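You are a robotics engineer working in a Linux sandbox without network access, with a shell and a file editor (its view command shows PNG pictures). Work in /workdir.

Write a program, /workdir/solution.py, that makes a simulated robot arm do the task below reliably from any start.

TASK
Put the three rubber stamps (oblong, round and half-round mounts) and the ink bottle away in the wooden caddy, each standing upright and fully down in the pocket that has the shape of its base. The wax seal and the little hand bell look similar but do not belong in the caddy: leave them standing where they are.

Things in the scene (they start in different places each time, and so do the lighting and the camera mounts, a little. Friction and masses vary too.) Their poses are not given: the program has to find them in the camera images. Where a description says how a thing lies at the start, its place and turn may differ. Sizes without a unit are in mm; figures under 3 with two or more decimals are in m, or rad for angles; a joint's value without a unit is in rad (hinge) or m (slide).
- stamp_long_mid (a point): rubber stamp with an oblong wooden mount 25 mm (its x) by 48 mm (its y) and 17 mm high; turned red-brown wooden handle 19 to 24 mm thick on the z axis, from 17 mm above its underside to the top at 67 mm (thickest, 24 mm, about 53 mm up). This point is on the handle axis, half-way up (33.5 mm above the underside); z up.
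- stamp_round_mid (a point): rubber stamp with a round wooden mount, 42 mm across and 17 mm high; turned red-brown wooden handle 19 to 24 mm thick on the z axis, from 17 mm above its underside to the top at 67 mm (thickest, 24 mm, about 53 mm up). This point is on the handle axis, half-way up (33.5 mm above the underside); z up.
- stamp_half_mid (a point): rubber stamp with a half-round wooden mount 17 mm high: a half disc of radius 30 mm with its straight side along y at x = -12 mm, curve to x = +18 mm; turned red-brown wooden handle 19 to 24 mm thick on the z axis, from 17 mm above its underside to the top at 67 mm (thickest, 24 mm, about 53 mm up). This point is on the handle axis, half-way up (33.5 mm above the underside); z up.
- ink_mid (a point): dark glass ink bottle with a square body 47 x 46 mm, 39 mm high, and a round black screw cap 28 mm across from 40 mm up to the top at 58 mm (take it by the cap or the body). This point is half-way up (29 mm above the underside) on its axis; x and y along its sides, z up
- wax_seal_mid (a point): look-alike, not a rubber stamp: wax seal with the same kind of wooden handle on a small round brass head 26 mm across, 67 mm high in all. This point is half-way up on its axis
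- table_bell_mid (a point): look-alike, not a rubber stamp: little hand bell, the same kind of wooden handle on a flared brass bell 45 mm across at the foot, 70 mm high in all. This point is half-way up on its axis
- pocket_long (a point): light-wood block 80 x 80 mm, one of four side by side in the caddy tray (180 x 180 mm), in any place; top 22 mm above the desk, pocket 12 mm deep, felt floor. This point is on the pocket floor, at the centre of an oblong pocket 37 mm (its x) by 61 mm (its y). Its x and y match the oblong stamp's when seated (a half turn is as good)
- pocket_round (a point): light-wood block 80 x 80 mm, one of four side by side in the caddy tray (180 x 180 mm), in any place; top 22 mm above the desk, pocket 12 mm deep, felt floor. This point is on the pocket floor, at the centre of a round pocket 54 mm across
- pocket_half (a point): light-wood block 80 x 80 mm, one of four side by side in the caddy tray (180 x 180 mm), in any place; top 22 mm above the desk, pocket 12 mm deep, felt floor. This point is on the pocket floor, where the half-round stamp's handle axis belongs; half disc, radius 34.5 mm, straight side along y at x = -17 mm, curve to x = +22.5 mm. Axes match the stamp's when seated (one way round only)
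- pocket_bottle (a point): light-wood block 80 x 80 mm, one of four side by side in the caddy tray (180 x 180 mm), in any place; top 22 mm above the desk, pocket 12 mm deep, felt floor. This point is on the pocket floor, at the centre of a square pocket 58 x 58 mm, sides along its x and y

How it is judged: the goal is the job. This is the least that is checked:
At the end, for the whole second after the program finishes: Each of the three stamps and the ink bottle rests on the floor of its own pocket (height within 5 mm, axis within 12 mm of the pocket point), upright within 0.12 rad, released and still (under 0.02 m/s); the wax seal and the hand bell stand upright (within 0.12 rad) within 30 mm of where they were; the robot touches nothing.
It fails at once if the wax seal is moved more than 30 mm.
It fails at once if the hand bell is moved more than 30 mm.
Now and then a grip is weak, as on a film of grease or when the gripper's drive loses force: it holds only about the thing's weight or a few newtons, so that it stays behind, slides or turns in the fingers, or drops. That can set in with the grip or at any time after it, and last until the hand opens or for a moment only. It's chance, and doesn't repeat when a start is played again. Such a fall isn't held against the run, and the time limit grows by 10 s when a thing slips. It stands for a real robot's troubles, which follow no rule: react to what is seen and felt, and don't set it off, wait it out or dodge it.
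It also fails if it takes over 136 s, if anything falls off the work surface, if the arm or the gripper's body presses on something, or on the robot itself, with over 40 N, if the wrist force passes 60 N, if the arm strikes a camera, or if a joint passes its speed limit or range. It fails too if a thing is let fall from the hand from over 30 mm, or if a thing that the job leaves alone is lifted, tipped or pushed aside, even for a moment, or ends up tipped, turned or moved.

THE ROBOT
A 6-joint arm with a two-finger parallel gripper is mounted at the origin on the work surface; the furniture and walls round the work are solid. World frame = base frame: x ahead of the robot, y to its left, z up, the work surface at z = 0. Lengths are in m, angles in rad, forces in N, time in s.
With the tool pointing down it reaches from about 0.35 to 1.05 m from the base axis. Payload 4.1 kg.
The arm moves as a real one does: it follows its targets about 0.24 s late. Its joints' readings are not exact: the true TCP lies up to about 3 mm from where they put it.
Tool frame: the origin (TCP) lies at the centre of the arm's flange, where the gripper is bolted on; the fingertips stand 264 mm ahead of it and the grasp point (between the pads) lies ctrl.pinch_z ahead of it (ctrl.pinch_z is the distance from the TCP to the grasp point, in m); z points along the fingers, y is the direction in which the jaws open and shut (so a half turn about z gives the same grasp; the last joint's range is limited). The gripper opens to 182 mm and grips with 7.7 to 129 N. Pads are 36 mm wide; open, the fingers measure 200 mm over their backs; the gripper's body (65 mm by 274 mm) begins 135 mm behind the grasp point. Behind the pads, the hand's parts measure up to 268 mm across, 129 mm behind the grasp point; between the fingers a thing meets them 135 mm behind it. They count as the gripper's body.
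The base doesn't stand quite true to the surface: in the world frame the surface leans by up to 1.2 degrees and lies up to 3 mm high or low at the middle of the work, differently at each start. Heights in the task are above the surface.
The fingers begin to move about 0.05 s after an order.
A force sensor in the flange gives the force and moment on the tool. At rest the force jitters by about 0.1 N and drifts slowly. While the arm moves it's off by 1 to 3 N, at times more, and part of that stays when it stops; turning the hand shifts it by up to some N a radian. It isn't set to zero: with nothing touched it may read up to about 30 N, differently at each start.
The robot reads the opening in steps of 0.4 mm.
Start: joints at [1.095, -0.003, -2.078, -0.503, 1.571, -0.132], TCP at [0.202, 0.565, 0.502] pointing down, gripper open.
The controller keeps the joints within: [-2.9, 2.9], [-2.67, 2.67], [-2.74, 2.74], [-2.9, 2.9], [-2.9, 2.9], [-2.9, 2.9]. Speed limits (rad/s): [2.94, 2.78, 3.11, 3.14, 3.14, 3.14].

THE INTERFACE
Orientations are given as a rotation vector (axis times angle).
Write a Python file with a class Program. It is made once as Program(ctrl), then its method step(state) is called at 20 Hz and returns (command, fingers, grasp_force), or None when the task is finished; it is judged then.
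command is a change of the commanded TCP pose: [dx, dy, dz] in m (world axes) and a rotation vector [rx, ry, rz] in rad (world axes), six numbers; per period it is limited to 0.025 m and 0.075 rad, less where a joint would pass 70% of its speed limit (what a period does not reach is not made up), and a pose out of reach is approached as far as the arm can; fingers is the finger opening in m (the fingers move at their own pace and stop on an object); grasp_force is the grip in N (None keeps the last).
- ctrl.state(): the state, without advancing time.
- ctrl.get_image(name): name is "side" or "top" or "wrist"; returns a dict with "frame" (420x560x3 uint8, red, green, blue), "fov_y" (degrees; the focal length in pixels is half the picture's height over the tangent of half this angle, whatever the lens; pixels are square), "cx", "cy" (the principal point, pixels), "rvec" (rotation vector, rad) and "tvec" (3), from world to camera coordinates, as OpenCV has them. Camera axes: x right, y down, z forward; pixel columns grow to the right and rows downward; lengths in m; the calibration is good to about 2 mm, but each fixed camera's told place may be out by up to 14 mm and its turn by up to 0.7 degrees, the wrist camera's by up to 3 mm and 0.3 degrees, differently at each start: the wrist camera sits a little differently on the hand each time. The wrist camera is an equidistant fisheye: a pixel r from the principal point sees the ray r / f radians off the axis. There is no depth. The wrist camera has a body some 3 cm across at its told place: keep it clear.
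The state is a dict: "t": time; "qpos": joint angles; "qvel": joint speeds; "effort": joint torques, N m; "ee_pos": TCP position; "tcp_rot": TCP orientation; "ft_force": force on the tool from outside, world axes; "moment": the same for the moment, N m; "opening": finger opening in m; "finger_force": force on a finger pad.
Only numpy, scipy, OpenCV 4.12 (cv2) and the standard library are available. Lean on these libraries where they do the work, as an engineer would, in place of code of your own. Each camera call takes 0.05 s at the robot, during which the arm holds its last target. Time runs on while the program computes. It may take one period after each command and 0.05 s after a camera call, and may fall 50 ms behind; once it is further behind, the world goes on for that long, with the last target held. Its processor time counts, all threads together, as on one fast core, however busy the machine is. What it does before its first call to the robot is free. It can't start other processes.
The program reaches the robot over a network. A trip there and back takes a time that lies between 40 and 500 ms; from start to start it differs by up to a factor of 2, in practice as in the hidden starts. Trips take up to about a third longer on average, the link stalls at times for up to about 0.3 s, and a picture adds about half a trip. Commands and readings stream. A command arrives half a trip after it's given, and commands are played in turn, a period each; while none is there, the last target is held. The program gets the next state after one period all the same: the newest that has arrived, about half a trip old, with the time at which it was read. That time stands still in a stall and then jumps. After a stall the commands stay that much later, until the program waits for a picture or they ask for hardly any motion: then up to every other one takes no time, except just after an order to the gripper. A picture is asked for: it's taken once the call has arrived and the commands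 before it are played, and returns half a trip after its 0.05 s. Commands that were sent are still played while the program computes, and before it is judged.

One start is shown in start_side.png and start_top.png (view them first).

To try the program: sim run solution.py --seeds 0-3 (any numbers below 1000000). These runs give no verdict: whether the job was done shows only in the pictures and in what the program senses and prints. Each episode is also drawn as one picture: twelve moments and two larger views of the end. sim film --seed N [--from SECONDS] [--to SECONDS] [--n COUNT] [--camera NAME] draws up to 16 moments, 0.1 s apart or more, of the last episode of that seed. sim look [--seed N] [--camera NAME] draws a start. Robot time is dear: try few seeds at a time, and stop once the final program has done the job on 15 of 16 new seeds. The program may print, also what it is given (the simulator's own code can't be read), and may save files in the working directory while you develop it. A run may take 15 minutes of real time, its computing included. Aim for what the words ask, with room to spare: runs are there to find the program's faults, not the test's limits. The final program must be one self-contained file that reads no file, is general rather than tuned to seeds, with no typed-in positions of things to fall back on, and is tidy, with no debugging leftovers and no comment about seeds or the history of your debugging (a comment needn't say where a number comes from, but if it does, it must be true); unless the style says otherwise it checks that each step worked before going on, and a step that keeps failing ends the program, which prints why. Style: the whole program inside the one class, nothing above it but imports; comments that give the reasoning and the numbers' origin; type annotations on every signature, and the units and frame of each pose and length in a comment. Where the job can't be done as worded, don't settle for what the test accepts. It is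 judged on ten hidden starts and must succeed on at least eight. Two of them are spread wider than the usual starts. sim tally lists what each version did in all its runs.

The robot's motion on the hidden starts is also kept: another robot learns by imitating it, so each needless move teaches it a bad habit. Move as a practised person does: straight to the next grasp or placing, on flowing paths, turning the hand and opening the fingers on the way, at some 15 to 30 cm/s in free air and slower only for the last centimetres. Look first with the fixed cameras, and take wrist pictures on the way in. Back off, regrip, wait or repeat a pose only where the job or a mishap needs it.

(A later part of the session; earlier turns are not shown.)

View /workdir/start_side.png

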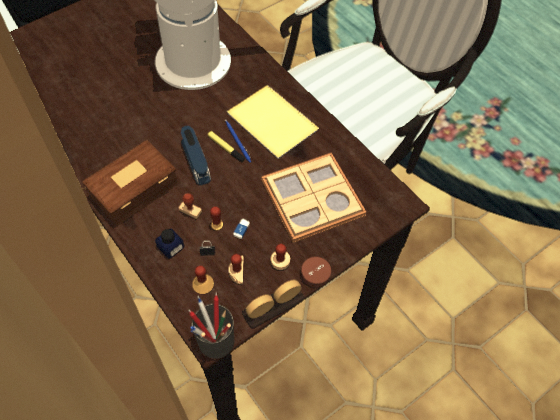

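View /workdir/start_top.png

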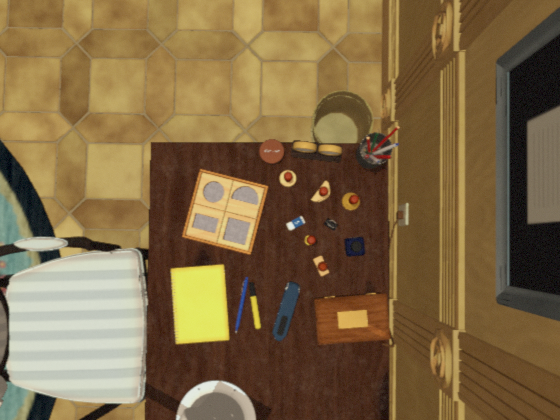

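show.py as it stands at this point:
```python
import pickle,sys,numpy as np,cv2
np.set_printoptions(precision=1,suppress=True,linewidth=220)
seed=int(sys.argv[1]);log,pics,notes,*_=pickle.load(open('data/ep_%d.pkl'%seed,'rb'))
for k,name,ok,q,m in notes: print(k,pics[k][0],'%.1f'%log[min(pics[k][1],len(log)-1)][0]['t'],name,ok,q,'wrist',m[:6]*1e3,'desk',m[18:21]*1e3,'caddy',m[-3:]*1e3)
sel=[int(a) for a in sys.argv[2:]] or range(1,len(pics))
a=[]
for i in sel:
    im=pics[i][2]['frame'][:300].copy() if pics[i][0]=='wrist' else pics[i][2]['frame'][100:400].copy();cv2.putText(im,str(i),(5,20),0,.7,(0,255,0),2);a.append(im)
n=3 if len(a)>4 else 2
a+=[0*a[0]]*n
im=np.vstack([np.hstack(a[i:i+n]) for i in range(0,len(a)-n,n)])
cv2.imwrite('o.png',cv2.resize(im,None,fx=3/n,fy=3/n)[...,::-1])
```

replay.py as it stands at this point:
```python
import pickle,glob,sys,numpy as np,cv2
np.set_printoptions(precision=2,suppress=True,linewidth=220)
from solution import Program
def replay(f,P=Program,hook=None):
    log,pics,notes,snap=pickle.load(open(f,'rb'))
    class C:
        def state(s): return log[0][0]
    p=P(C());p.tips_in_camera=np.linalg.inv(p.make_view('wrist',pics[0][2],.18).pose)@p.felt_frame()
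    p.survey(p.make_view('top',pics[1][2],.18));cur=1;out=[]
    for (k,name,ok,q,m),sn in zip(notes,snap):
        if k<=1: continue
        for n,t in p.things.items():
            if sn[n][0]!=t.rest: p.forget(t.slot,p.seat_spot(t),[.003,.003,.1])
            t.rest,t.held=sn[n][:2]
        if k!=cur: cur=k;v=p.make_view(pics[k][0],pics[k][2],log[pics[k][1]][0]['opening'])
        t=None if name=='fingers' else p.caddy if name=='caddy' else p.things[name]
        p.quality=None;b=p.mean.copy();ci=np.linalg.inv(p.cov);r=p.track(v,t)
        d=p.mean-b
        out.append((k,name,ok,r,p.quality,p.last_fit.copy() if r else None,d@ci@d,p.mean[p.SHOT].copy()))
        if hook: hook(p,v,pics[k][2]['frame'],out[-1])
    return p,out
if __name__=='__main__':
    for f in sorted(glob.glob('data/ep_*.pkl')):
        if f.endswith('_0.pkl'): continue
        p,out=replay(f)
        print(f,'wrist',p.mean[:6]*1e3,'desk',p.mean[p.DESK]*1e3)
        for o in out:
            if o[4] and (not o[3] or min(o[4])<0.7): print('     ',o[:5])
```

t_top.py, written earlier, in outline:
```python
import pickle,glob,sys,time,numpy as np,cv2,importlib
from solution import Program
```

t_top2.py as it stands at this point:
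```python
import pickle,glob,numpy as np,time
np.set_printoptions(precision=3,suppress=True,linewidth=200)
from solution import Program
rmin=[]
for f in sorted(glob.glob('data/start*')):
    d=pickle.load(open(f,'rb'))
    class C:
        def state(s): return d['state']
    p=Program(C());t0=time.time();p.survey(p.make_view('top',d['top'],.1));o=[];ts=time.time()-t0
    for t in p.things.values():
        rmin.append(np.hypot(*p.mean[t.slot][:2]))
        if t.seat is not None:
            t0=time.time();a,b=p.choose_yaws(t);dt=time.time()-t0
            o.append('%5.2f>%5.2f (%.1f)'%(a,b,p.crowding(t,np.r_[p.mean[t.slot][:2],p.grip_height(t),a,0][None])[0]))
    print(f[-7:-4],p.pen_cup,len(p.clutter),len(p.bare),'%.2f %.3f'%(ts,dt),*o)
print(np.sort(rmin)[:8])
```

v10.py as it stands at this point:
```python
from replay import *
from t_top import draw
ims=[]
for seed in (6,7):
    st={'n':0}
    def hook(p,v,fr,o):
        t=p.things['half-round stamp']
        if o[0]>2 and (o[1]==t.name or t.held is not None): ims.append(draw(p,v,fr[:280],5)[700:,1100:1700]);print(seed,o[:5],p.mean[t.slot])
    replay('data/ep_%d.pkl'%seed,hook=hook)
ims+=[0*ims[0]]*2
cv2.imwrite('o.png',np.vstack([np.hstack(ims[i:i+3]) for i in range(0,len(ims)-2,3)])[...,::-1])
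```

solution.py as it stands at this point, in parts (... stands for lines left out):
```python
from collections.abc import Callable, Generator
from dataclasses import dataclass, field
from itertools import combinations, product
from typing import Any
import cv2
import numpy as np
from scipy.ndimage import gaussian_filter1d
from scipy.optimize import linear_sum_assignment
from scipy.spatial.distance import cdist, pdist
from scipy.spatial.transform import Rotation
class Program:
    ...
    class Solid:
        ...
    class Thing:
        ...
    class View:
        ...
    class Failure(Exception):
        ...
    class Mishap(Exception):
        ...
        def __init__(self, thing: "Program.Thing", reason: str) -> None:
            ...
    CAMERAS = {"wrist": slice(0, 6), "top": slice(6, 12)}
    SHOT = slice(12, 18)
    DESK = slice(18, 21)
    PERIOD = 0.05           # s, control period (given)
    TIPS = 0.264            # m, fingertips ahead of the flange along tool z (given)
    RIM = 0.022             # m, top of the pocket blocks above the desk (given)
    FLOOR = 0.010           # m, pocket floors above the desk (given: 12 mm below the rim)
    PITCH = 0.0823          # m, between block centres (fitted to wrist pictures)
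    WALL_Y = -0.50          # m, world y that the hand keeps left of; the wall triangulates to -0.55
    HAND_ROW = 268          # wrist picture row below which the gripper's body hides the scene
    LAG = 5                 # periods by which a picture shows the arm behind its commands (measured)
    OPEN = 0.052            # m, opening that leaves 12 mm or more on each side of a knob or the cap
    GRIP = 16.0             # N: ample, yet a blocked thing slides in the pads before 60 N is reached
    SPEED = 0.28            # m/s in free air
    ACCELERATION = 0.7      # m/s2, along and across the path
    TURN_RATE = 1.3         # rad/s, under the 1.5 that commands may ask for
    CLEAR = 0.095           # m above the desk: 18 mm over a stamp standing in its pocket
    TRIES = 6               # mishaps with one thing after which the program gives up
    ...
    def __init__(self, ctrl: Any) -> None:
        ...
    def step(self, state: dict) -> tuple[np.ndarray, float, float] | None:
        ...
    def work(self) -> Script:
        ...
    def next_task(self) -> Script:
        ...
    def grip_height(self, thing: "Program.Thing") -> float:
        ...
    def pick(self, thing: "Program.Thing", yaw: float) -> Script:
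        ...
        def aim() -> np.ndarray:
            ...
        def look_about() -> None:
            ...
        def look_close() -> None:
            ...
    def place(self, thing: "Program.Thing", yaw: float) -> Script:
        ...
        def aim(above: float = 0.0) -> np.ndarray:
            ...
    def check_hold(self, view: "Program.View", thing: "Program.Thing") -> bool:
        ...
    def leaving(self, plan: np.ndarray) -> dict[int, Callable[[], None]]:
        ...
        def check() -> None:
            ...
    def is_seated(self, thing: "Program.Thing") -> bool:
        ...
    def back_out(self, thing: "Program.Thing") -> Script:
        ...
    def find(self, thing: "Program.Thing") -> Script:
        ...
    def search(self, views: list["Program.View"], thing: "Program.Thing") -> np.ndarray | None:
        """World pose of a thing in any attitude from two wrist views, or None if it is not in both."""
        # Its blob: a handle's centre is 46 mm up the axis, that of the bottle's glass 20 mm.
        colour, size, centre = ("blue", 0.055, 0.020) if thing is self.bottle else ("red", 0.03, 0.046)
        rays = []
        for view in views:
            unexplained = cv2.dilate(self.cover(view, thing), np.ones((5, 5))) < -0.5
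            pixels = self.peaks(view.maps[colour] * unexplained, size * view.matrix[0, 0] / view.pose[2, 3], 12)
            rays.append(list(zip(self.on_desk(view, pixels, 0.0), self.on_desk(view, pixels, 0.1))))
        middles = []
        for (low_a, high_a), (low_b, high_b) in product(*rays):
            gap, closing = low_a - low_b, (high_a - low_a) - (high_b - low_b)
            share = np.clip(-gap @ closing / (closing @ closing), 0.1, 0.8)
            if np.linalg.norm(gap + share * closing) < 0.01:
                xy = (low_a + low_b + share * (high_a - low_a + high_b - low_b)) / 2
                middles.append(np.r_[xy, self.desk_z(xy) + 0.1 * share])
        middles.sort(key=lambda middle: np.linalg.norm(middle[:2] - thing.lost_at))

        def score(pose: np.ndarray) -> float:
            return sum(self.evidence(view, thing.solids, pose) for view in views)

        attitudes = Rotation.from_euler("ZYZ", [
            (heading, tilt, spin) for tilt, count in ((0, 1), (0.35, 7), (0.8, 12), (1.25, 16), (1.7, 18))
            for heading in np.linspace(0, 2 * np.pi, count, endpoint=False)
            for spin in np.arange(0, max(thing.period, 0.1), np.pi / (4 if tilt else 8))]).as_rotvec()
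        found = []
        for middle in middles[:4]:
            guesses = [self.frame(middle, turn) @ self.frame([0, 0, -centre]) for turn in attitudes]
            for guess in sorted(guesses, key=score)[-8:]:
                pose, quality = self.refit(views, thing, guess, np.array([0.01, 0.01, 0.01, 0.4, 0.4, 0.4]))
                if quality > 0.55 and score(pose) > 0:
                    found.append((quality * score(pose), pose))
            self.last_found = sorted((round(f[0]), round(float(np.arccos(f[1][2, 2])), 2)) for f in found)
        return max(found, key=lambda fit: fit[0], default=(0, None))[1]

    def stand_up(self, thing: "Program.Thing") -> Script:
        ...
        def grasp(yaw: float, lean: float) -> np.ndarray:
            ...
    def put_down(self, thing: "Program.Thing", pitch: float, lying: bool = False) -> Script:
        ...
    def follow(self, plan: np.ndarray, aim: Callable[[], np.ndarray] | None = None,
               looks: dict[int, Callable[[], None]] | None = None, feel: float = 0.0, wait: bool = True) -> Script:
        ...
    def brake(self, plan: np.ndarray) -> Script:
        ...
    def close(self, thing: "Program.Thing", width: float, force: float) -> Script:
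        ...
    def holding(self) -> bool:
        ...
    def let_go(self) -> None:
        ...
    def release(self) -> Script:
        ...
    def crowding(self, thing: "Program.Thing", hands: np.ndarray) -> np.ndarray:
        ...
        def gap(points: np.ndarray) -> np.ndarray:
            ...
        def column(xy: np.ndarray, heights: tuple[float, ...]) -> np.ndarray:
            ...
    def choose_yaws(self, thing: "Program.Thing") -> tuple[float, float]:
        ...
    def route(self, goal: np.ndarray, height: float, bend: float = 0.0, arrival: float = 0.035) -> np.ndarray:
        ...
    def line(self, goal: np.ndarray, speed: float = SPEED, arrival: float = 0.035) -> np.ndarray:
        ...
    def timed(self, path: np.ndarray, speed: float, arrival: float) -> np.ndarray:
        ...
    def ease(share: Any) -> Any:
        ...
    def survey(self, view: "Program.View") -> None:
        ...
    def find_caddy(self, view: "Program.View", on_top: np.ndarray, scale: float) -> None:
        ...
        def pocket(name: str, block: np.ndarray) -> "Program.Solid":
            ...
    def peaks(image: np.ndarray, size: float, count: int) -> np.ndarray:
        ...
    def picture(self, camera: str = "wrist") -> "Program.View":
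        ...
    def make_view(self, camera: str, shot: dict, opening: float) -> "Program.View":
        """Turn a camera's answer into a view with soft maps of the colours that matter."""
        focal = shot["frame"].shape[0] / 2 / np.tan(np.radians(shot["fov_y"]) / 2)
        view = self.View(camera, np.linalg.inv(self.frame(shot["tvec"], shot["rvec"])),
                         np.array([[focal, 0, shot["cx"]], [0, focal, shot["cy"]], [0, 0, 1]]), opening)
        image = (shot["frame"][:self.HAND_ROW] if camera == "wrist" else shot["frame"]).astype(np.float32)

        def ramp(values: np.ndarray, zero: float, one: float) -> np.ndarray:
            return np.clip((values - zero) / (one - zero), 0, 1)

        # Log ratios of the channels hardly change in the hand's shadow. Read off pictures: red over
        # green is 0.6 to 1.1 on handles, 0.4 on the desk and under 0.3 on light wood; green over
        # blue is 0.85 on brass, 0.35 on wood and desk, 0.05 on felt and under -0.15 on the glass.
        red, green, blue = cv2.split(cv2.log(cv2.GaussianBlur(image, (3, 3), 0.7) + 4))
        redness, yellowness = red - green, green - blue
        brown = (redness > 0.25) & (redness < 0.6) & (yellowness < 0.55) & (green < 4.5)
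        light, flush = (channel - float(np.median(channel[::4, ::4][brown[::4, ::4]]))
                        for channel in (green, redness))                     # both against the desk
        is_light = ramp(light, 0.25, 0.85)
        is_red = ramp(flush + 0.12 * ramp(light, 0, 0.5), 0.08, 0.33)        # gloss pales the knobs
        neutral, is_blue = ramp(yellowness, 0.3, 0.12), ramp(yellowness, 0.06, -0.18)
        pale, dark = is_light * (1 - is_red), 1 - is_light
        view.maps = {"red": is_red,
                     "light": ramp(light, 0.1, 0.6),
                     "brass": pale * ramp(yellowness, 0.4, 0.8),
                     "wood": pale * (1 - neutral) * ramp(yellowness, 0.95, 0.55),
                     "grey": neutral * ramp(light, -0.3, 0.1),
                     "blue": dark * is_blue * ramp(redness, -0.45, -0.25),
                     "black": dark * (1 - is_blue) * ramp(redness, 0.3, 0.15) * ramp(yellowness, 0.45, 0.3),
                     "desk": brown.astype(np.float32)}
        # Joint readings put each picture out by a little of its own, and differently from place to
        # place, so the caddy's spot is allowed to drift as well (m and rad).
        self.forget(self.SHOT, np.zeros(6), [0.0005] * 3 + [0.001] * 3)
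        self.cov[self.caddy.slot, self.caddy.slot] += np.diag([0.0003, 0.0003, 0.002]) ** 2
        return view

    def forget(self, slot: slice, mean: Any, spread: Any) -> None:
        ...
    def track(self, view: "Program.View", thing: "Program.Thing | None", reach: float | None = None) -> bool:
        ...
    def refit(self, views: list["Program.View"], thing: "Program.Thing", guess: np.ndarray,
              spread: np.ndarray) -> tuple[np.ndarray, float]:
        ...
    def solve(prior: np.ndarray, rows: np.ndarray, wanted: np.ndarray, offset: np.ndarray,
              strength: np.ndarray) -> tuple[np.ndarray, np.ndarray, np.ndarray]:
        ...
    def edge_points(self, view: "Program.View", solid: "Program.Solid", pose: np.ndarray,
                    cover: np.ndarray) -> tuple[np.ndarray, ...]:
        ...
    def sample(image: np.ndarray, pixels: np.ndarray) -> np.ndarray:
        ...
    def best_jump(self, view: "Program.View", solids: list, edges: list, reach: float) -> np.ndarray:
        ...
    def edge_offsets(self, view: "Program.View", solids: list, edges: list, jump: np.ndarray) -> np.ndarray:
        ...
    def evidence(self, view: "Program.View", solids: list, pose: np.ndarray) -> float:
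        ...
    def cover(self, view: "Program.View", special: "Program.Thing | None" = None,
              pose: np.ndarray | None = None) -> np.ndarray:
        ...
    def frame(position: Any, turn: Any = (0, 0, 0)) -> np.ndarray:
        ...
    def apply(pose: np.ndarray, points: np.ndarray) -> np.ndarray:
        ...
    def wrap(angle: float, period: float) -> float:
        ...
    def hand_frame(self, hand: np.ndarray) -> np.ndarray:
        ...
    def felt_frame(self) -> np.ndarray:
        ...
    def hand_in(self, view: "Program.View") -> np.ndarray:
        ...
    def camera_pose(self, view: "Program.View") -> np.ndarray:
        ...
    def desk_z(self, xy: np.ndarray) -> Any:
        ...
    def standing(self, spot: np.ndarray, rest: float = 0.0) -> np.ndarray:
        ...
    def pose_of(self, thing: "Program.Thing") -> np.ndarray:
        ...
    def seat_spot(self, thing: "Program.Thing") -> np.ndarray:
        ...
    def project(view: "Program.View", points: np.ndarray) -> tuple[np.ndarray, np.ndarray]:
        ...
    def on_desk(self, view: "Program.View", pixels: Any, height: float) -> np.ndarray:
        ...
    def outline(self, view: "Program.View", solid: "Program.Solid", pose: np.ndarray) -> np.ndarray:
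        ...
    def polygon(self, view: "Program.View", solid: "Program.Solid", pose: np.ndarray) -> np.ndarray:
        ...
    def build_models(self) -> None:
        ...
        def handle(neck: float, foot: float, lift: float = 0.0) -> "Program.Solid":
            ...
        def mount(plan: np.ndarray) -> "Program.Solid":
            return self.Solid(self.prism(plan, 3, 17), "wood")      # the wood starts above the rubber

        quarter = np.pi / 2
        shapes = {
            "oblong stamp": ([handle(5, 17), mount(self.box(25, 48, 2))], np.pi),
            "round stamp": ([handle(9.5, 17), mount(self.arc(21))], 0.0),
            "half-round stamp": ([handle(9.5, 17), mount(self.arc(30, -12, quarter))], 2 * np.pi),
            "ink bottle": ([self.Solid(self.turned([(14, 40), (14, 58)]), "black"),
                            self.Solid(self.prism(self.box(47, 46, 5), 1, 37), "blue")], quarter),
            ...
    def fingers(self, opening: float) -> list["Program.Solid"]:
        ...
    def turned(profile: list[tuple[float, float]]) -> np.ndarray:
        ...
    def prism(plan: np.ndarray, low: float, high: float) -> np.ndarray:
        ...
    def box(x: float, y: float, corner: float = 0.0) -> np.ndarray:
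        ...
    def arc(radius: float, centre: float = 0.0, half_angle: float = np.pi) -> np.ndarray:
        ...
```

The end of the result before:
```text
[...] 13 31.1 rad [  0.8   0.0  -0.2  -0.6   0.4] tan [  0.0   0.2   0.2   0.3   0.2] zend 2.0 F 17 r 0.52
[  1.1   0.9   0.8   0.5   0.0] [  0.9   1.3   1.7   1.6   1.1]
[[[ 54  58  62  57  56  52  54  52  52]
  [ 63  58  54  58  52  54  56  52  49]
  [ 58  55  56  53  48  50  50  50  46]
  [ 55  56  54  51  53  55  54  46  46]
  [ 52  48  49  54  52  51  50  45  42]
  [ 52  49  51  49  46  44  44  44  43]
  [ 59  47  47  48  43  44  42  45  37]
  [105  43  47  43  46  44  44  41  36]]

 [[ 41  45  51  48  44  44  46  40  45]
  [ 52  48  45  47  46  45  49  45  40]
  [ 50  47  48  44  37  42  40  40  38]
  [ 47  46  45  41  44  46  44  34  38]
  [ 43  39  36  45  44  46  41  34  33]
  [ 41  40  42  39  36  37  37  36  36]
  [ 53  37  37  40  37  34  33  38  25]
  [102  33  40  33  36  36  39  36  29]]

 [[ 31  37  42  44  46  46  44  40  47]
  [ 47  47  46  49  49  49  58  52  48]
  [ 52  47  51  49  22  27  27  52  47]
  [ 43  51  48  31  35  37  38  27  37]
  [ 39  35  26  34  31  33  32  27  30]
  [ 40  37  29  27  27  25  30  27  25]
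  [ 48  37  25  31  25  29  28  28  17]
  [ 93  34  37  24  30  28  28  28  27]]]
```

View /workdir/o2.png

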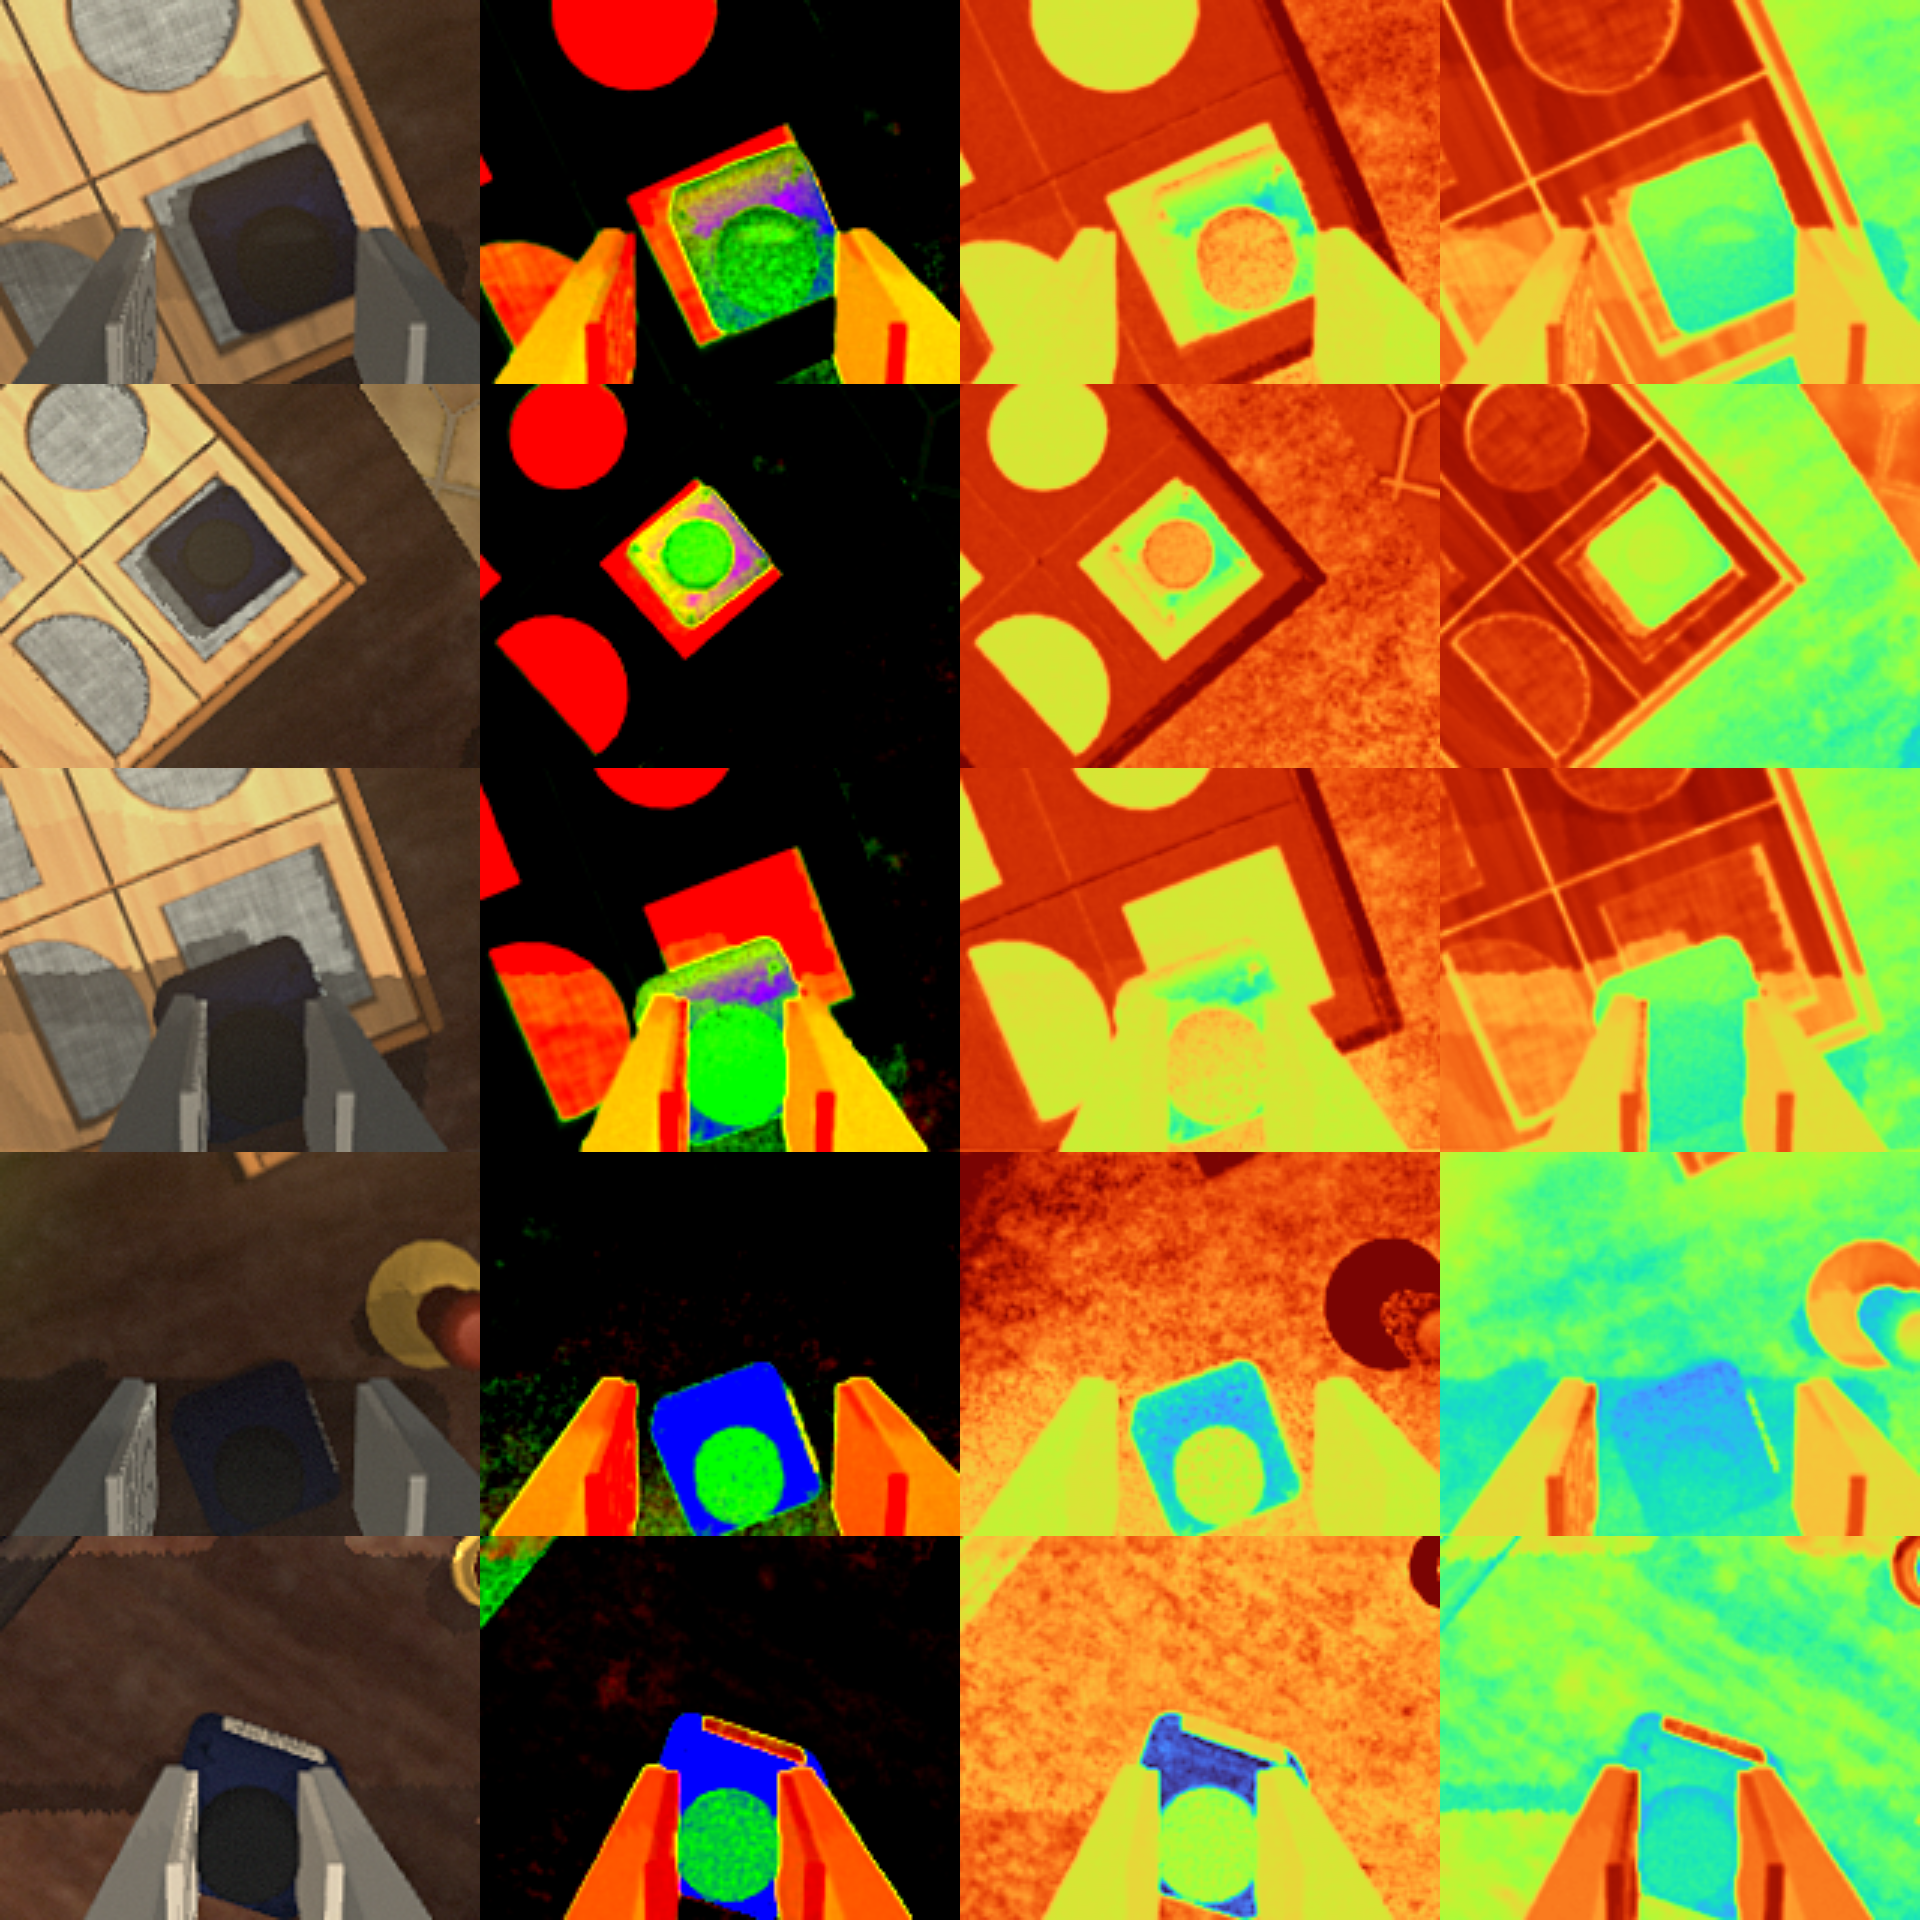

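```bash
cd /workdir; cat > weak.py <<'E'
import pickle,sys,glob,numpy as np
for f in sys.argv[1:]:
    log=pickle.load(open(f,'rb'))[0]
    o=np.array([l[2] for l in log]);t=np.array([l[0]['t'] for l in log]);ff=np.array([l[0]['finger_force'] for l in log]);w=np.array([l[0]['opening'] for l in log])*1e3
    st=np.nonzero((o[1:]==0)&(o[:-1]>0))[0];en=list(np.nonzero((o[1:]>0)&(o[:-1]==0))[0])+[len(o)-1]
    for a,b in zip(st,en):
        k=a+np.argmax(ff[a:b+1]>1)+1
        if k<b and (ff[k:b].min()<0.8*ff[k:b].max() or np.ptp(w[k:b])>0.9): print(f,'%.1f-%.1f'%(t[k],t[b]),'ff',np.round(ff[k-1:b:3]).astype(int).tolist(),'w',np.round(w[k:b:5],1).tolist())
E
python3 weak.py data/v1/*.pkl data/ep_*.pkl; python3 show.py 12 | grep -v fingers | cut -c1-30,90-200 | awk 'NR>7 && NR%2==0'
cat > v10.py <<'E'
from replay import *
from t_top import draw
ims=[]
for seed,name in ((8,'ink bottle'),(11,'ink bottle'),(9,'ink bottle')):
    def hook(p,v,fr,o):
        t=p.things[name]
        if o[0]>2 and ((o[1]==t.name and v.opening<.04) or t.held is not None): ims.append(draw(p,v,fr[:280],5)[800:,1170:1620]);print(seed,o[:5])
    replay('data/ep_%d.pkl'%seed,hook=hook)
ims+=[0*ims[0]]*3
cv2.imwrite('o.png',np.vstack([np.hstack(ims[i:i+4]) for i in range(0,len(ims)-3,4)])[...,::-1])
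E
python3 v10.py
```

View /workdir/o.png

```text
data/v1/ep_3.pkl 5.4-6.7 ff [18, 18, 5, 5, 0, 0, 0, 0, 0] w [26.0, 26.4, 23.0, 0.4, 0.4]
data/v1/ep_6.pkl 27.1-30.4 ff [18, 18, 3, 3, 3, 3, 3, 3, 3, 3, 3, 3, 3, 3, 3, 3, 3, 3, 3, 3, 3, 3] w [22.2, 22.6, 22.6, 22.6, 22.6, 22.6, 22.6, 22.6, 22.6, 22.6, 22.6, 22.6, 22.6]
data/v1/ep_7.pkl 5.4-8.7 ff [18, 18, 4, 4, 4, 4, 4, 4, 4, 4, 4, 4, 4, 4, 4, 4, 4, 4, 4, 4, 4, 4] w [22.2, 22.6, 22.6, 22.6, 22.6, 22.6, 22.6, 22.6, 22.6, 22.6, 22.6, 22.6, 22.6]
data/ep_8.pkl 18.4-19.0 ff [16, 8, 8, 8, 0] w [26.4, 26.4, 6.9]
data/ep_8.pkl 21.5-24.8 ff [16, 16, 16, 16, 16, 16, 16, 16, 16, 16, 16, 16, 16, 16, 16, 16, 16, 16, 16, 16, 16, 16] w [26.4, 26.4, 26.4, 26.4, 26.4, 26.4, 26.4, 25.3, 25.3, 25.3, 25.3, 25.3, 25.3]
2 wrist 3.2 caddy True [1.0, 0desk [ 1.8 12.2 -8.8] caddy [ 547.5   66.7 -159.8]
2 wrist 3.2 round stamp False -8.8] caddy [ 547.5   66.7 -159.8]
2 wrist 3.2 ink bottle False N8.8] caddy [ 547.5   66.7 -159.8]
2 wrist 3.2 hand bell False No.8] caddy [ 547.5   66.7 -159.8]
3 wrist 3.7 ink bottle True [1.2] caddy [ 548.6   66.2 -158. ]
5 wrist 6.6 caddy True [1.0, 1 11.2 -10.8] caddy [ 548.7   66.1 -157.9]
6 wrist 8.5 ink bottle True [0 -12.9] caddy [ 548.7   65.9 -157.9]
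7 wrist 10.0 round stamp True 2 -12.6] caddy [ 548.6   65.8 -158.9]
9 wrist 13.4 caddy True [1.0, 1  12.2 -13.1] caddy [ 548.5   65.8 -158. ]
10 wrist 16.8 round stamp True.2 -12.6] caddy [ 548.5   65.7 -158.1]
11 wrist 19.0 oblong stamp Tru0.1 -13.2] caddy [ 548.5   65.6 -157.6]
13 wrist 22.5 caddy True [1.0,sk [  1.1  11.6 -13.5] caddy [ 548.9   65.4 -157.9]
14 wrist 24.4 oblong stamp Tru12.9 -13.6] caddy [ 549.    65.3 -157.7]
15 wrist 26.3 half-round stamp   13.5 -13.9] caddy [ 549.    65.2 -157.5]
17 wrist 30.7 caddy True [1.0,k [  1.   13.7 -13.2] caddy [ 548.8   65.4 -158.2]
18 wrist 32.5 half-round stamp.   13.8 -12.1] caddy [ 548.7   65.6 -158.8]
8 (12, 'ink bottle', True, True, [1.0, 0.48])
8 (15, 'ink bottle', True, True, [1.0, 0.39])
8 (16, 'caddy', True, True, [1.0, 0.7, 1.0, 0.86])
11 (4, 'ink bottle', True, True, [1.0, 1.0])
11 (5, 'caddy', True, True, [1.0, 0.91, 1.0, 0.98, 0.94])
9 (4, 'ink bottle', True, True, [1.0, 1.0])
9 (5, 'caddy', True, True, [1.0, 0.88, 1.0, 0.95, 0.92])
```

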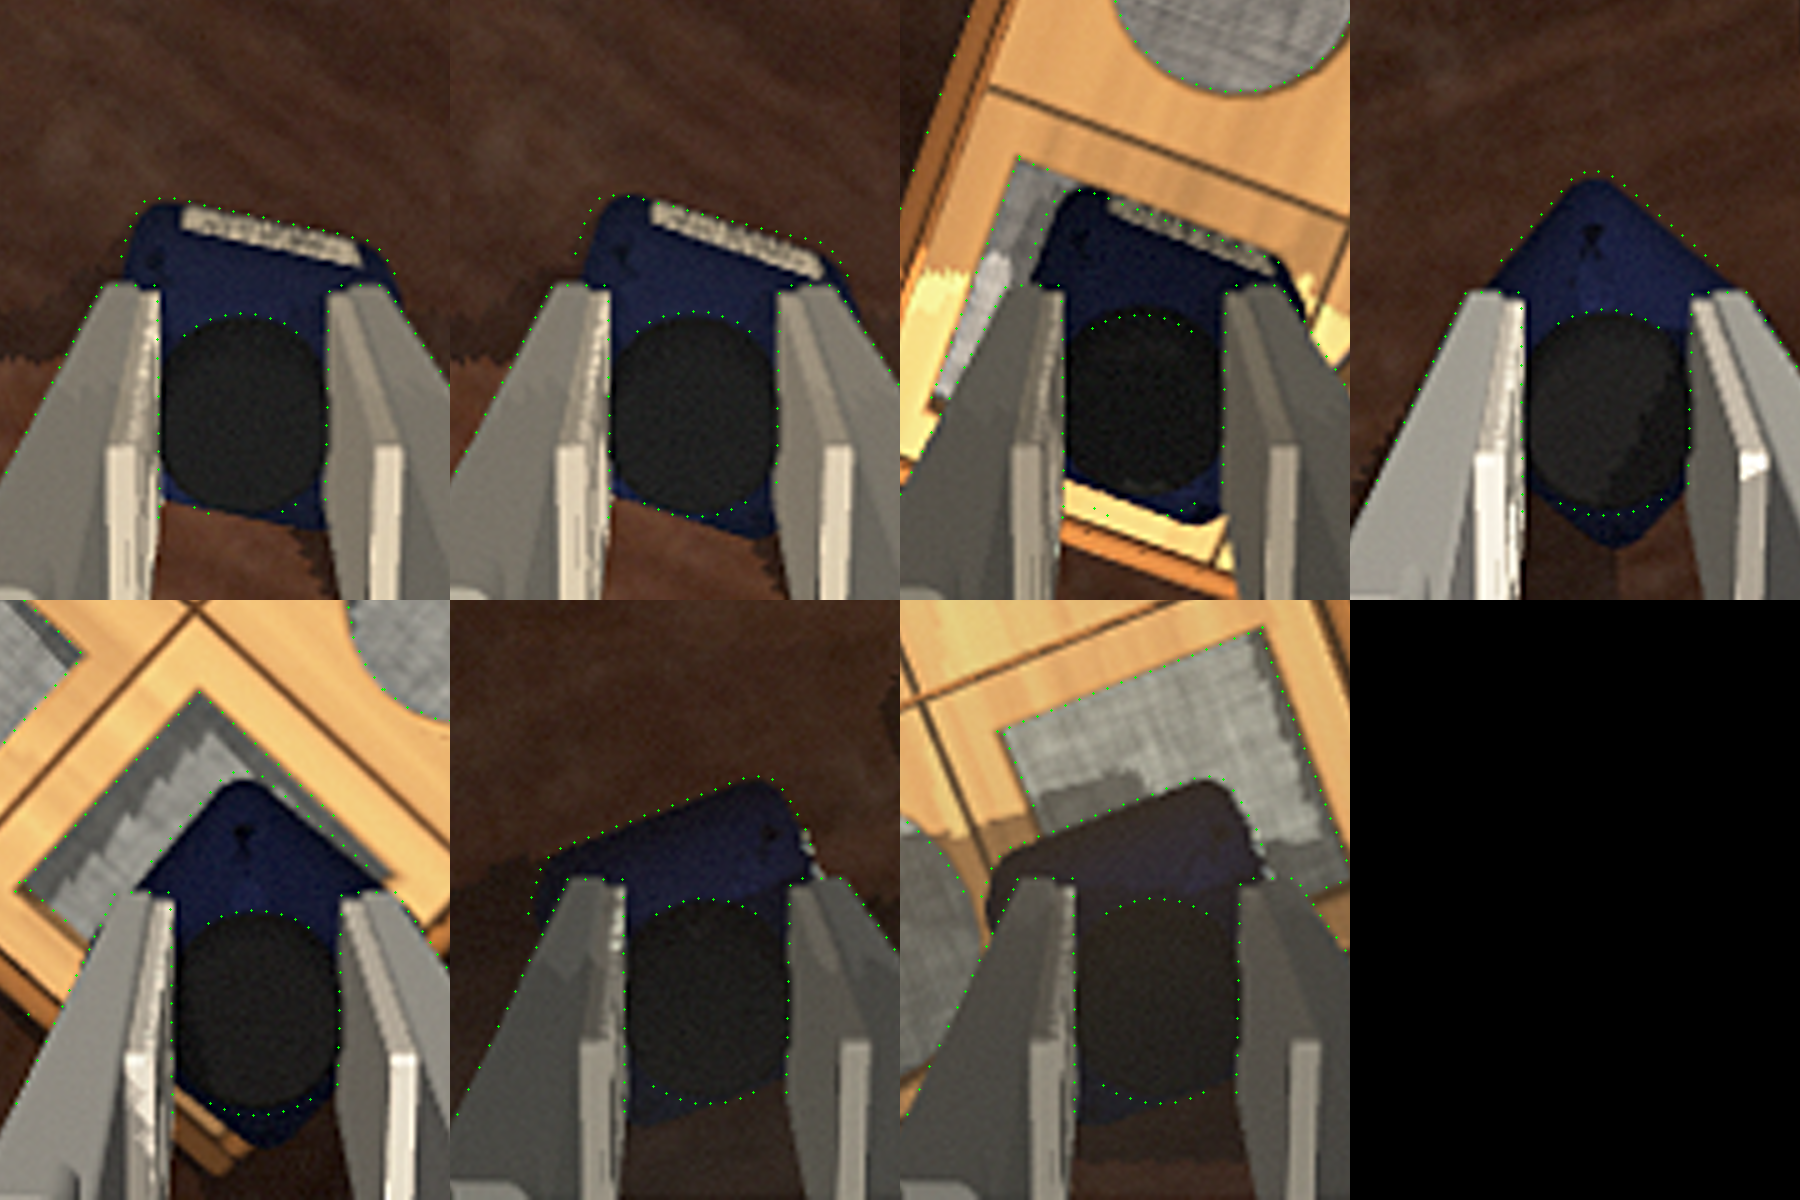

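```bash
cd /workdir; python3 - <<'E'
s=open('solution.py').read()
def rep(a,b):
    global s
    assert s.count(a)==1,(s.count(a),a)
    s=s.replace(a,b)
rep('''        neutral, is_blue = ramp(yellowness, 0.3, 0.12), ramp(yellowness, 0.06, -0.18)
''','''        neutral = ramp(yellowness, 0.3, 0.12)
''')
rep('''                     "blue": dark * is_blue * ramp(redness, -0.45, -0.25),
                     "black": dark * (1 - is_blue) * ramp(redness, 0.3, 0.15) * ramp(yellowness, 0.45, 0.3),
''','''                     "blue": dark * ramp(yellowness, 0.06, -0.18) * ramp(redness, -0.45, -0.25),
                     "black": dark * ramp(yellowness, -0.18, 0.06) * ramp(redness, 0.3, 0.15) * ramp(yellowness, 0.45, 0.3),
                     # The caddy's glare can warm glass and cap by 0.3, so their outlines get wide ramps.
                     "glass": dark * ramp(yellowness, 0.25, -0.15),
                     "cap": dark * ramp(yellowness, -0.25, 0.15) * ramp(redness, 0.45, 0.25),
''')
rep('(14, 58)]), "black")','(14, 58)]), "cap")')
rep('1, 37), "blue")','1, 37), "glass")')
rep('("blue", 0.055, 0.020)','("glass", 0.055, 0.020)')
open('solution.py','w').write(s)
E
export OMP_NUM_THREADS=1 OPENBLAS_NUM_THREADS=1; python3 replay.py | grep -E "bottle|data" | cut -c1-100; python3 t_top2.py | awk '{print $1,$2,$3,$4}' | tr '\n' ';'
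cat > cal3.py <<'E'
from replay import *
for seed in (6,7,8,10,11,12,13):
    res=[]
    for mode in (0,1):
        rec={};st={'k':0}
        def hook(p,v,fr,o):
            if mode and o[1]=='caddy' and o[0]>2:
                for t in p.things.values():
                    if t.held is None and t.rest==0 and t.fallen is None and t.name not in rec: p.track(v,t)
            for t in p.things.values():
                if t.held is not None and t.name not in rec: rec[t.name]=(p.desk_z(p.seat_spot(t))-p.desk_z(p.mean[t.slot]))*1e3
        p,_=replay('data/ep_%d.pkl'%seed,hook=hook);res.append(np.array(list(rec.values())))
    print(seed,res[0],res[1]-res[0])
E
python3 cal3.py
```

```text
data/ep_10.pkl wrist [ 2.14 -2.16 -0.79 -0.23  1.99  3.69] desk [  0.9  -11.94   8.83]
data/ep_11.pkl wrist [ 0.34 -1.8  -1.75  3.47 -4.79  0.98] desk [-3.16 13.4  -2.63]
data/ep_12.pkl wrist [0.39 0.19 1.11 1.21 1.87 0.71] desk [  1.    13.89 -12.46]
data/ep_13.pkl wrist [-0.68 -1.19  0.17 -3.41 -2.67  0.71] desk [ 1.21 -8.99  1.75]
      (4, 'ink bottle', True, True, [0.76, 0.56])
data/ep_6.pkl wrist [-0.73 -0.94  0.66  1.12  1.72  2.8 ] desk [  3.71 -13.25   3.79]
      (4, 'ink bottle', True, True, [0.94, 0.43])
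data/ep_7.pkl wrist [ 1.28 -0.18  0.79  4.21 -0.52  3.85] desk [ 4.6  11.39 16.71]
      (12, 'ink bottle', True, True, [1.0, 0.5])
data/ep_8.pkl wrist [ 1.87 -0.85 -0.37  2.35 -3.12 -0.59] desk [-0.31 -1.83  1.61]
      (12, 'ink bottle', True, True, [1.0, 0.48])
      (15, 'ink bottle', True, True, [0.94, 0.39])
data/ep_9.pkl wrist [-0.53 -0.11 -0.28  0.78 -1.36  0.42] desk [ -1.79 -12.64  -3.88]
      (6, 'ink bottle', False, False, [0.73, 0.46])
000 (371, 153) 480;001 (359, 139) 468;002 (361, 143) 458;003 (365, 143) 497;004 (360, 154) 465;005 (362, 148) 455;006 (364, 145) 499;007 (355, 139) 480;008 (360, 149) 448;009 (371, 147) 461;010 (352, 145) 500;011 (367, 156) 464;012 (362, 151) 471;013 (367, 137) 524;014 (364, 151) 450;015 (369, 145) 424;016 (367, 144) 468;017 (366, 140) 654;018 (366, 150) 455;019 (359, 148) 497;020 (356, 144) 580;021 (361, 157) 546;022 (365, 158) 445;023 (356, 151) 478;[0.415 0.416 0.421 0.428;6 [-0.35 -2.66  2.02  0.19] [-0.12 -0.39 -0.36 -0.64]
7 [3.43 2.98 6.22 6.91] [ 0.35  0.26 -0.08 -0.17]
8 [ 0.11 -0.01  0.99  0.25] [ 0.25 -0.36 -0.67 -1.74]
10 [1.71 3.76 2.19 2.29] [-0.06 -0.33 -0.7  -0.85]
11 [-0.38  2.12  1.83 -0.52] [-0.08 -0.66 -1.66 -1.54]
12 [-2.78 -1.76 -5.69 -3.78] [-0.07  0.08  0.68  0.63]
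13 [ 0.05  1.23 -0.08  0.51] [-0.35 -0.97 -0.9  -0.63]
```

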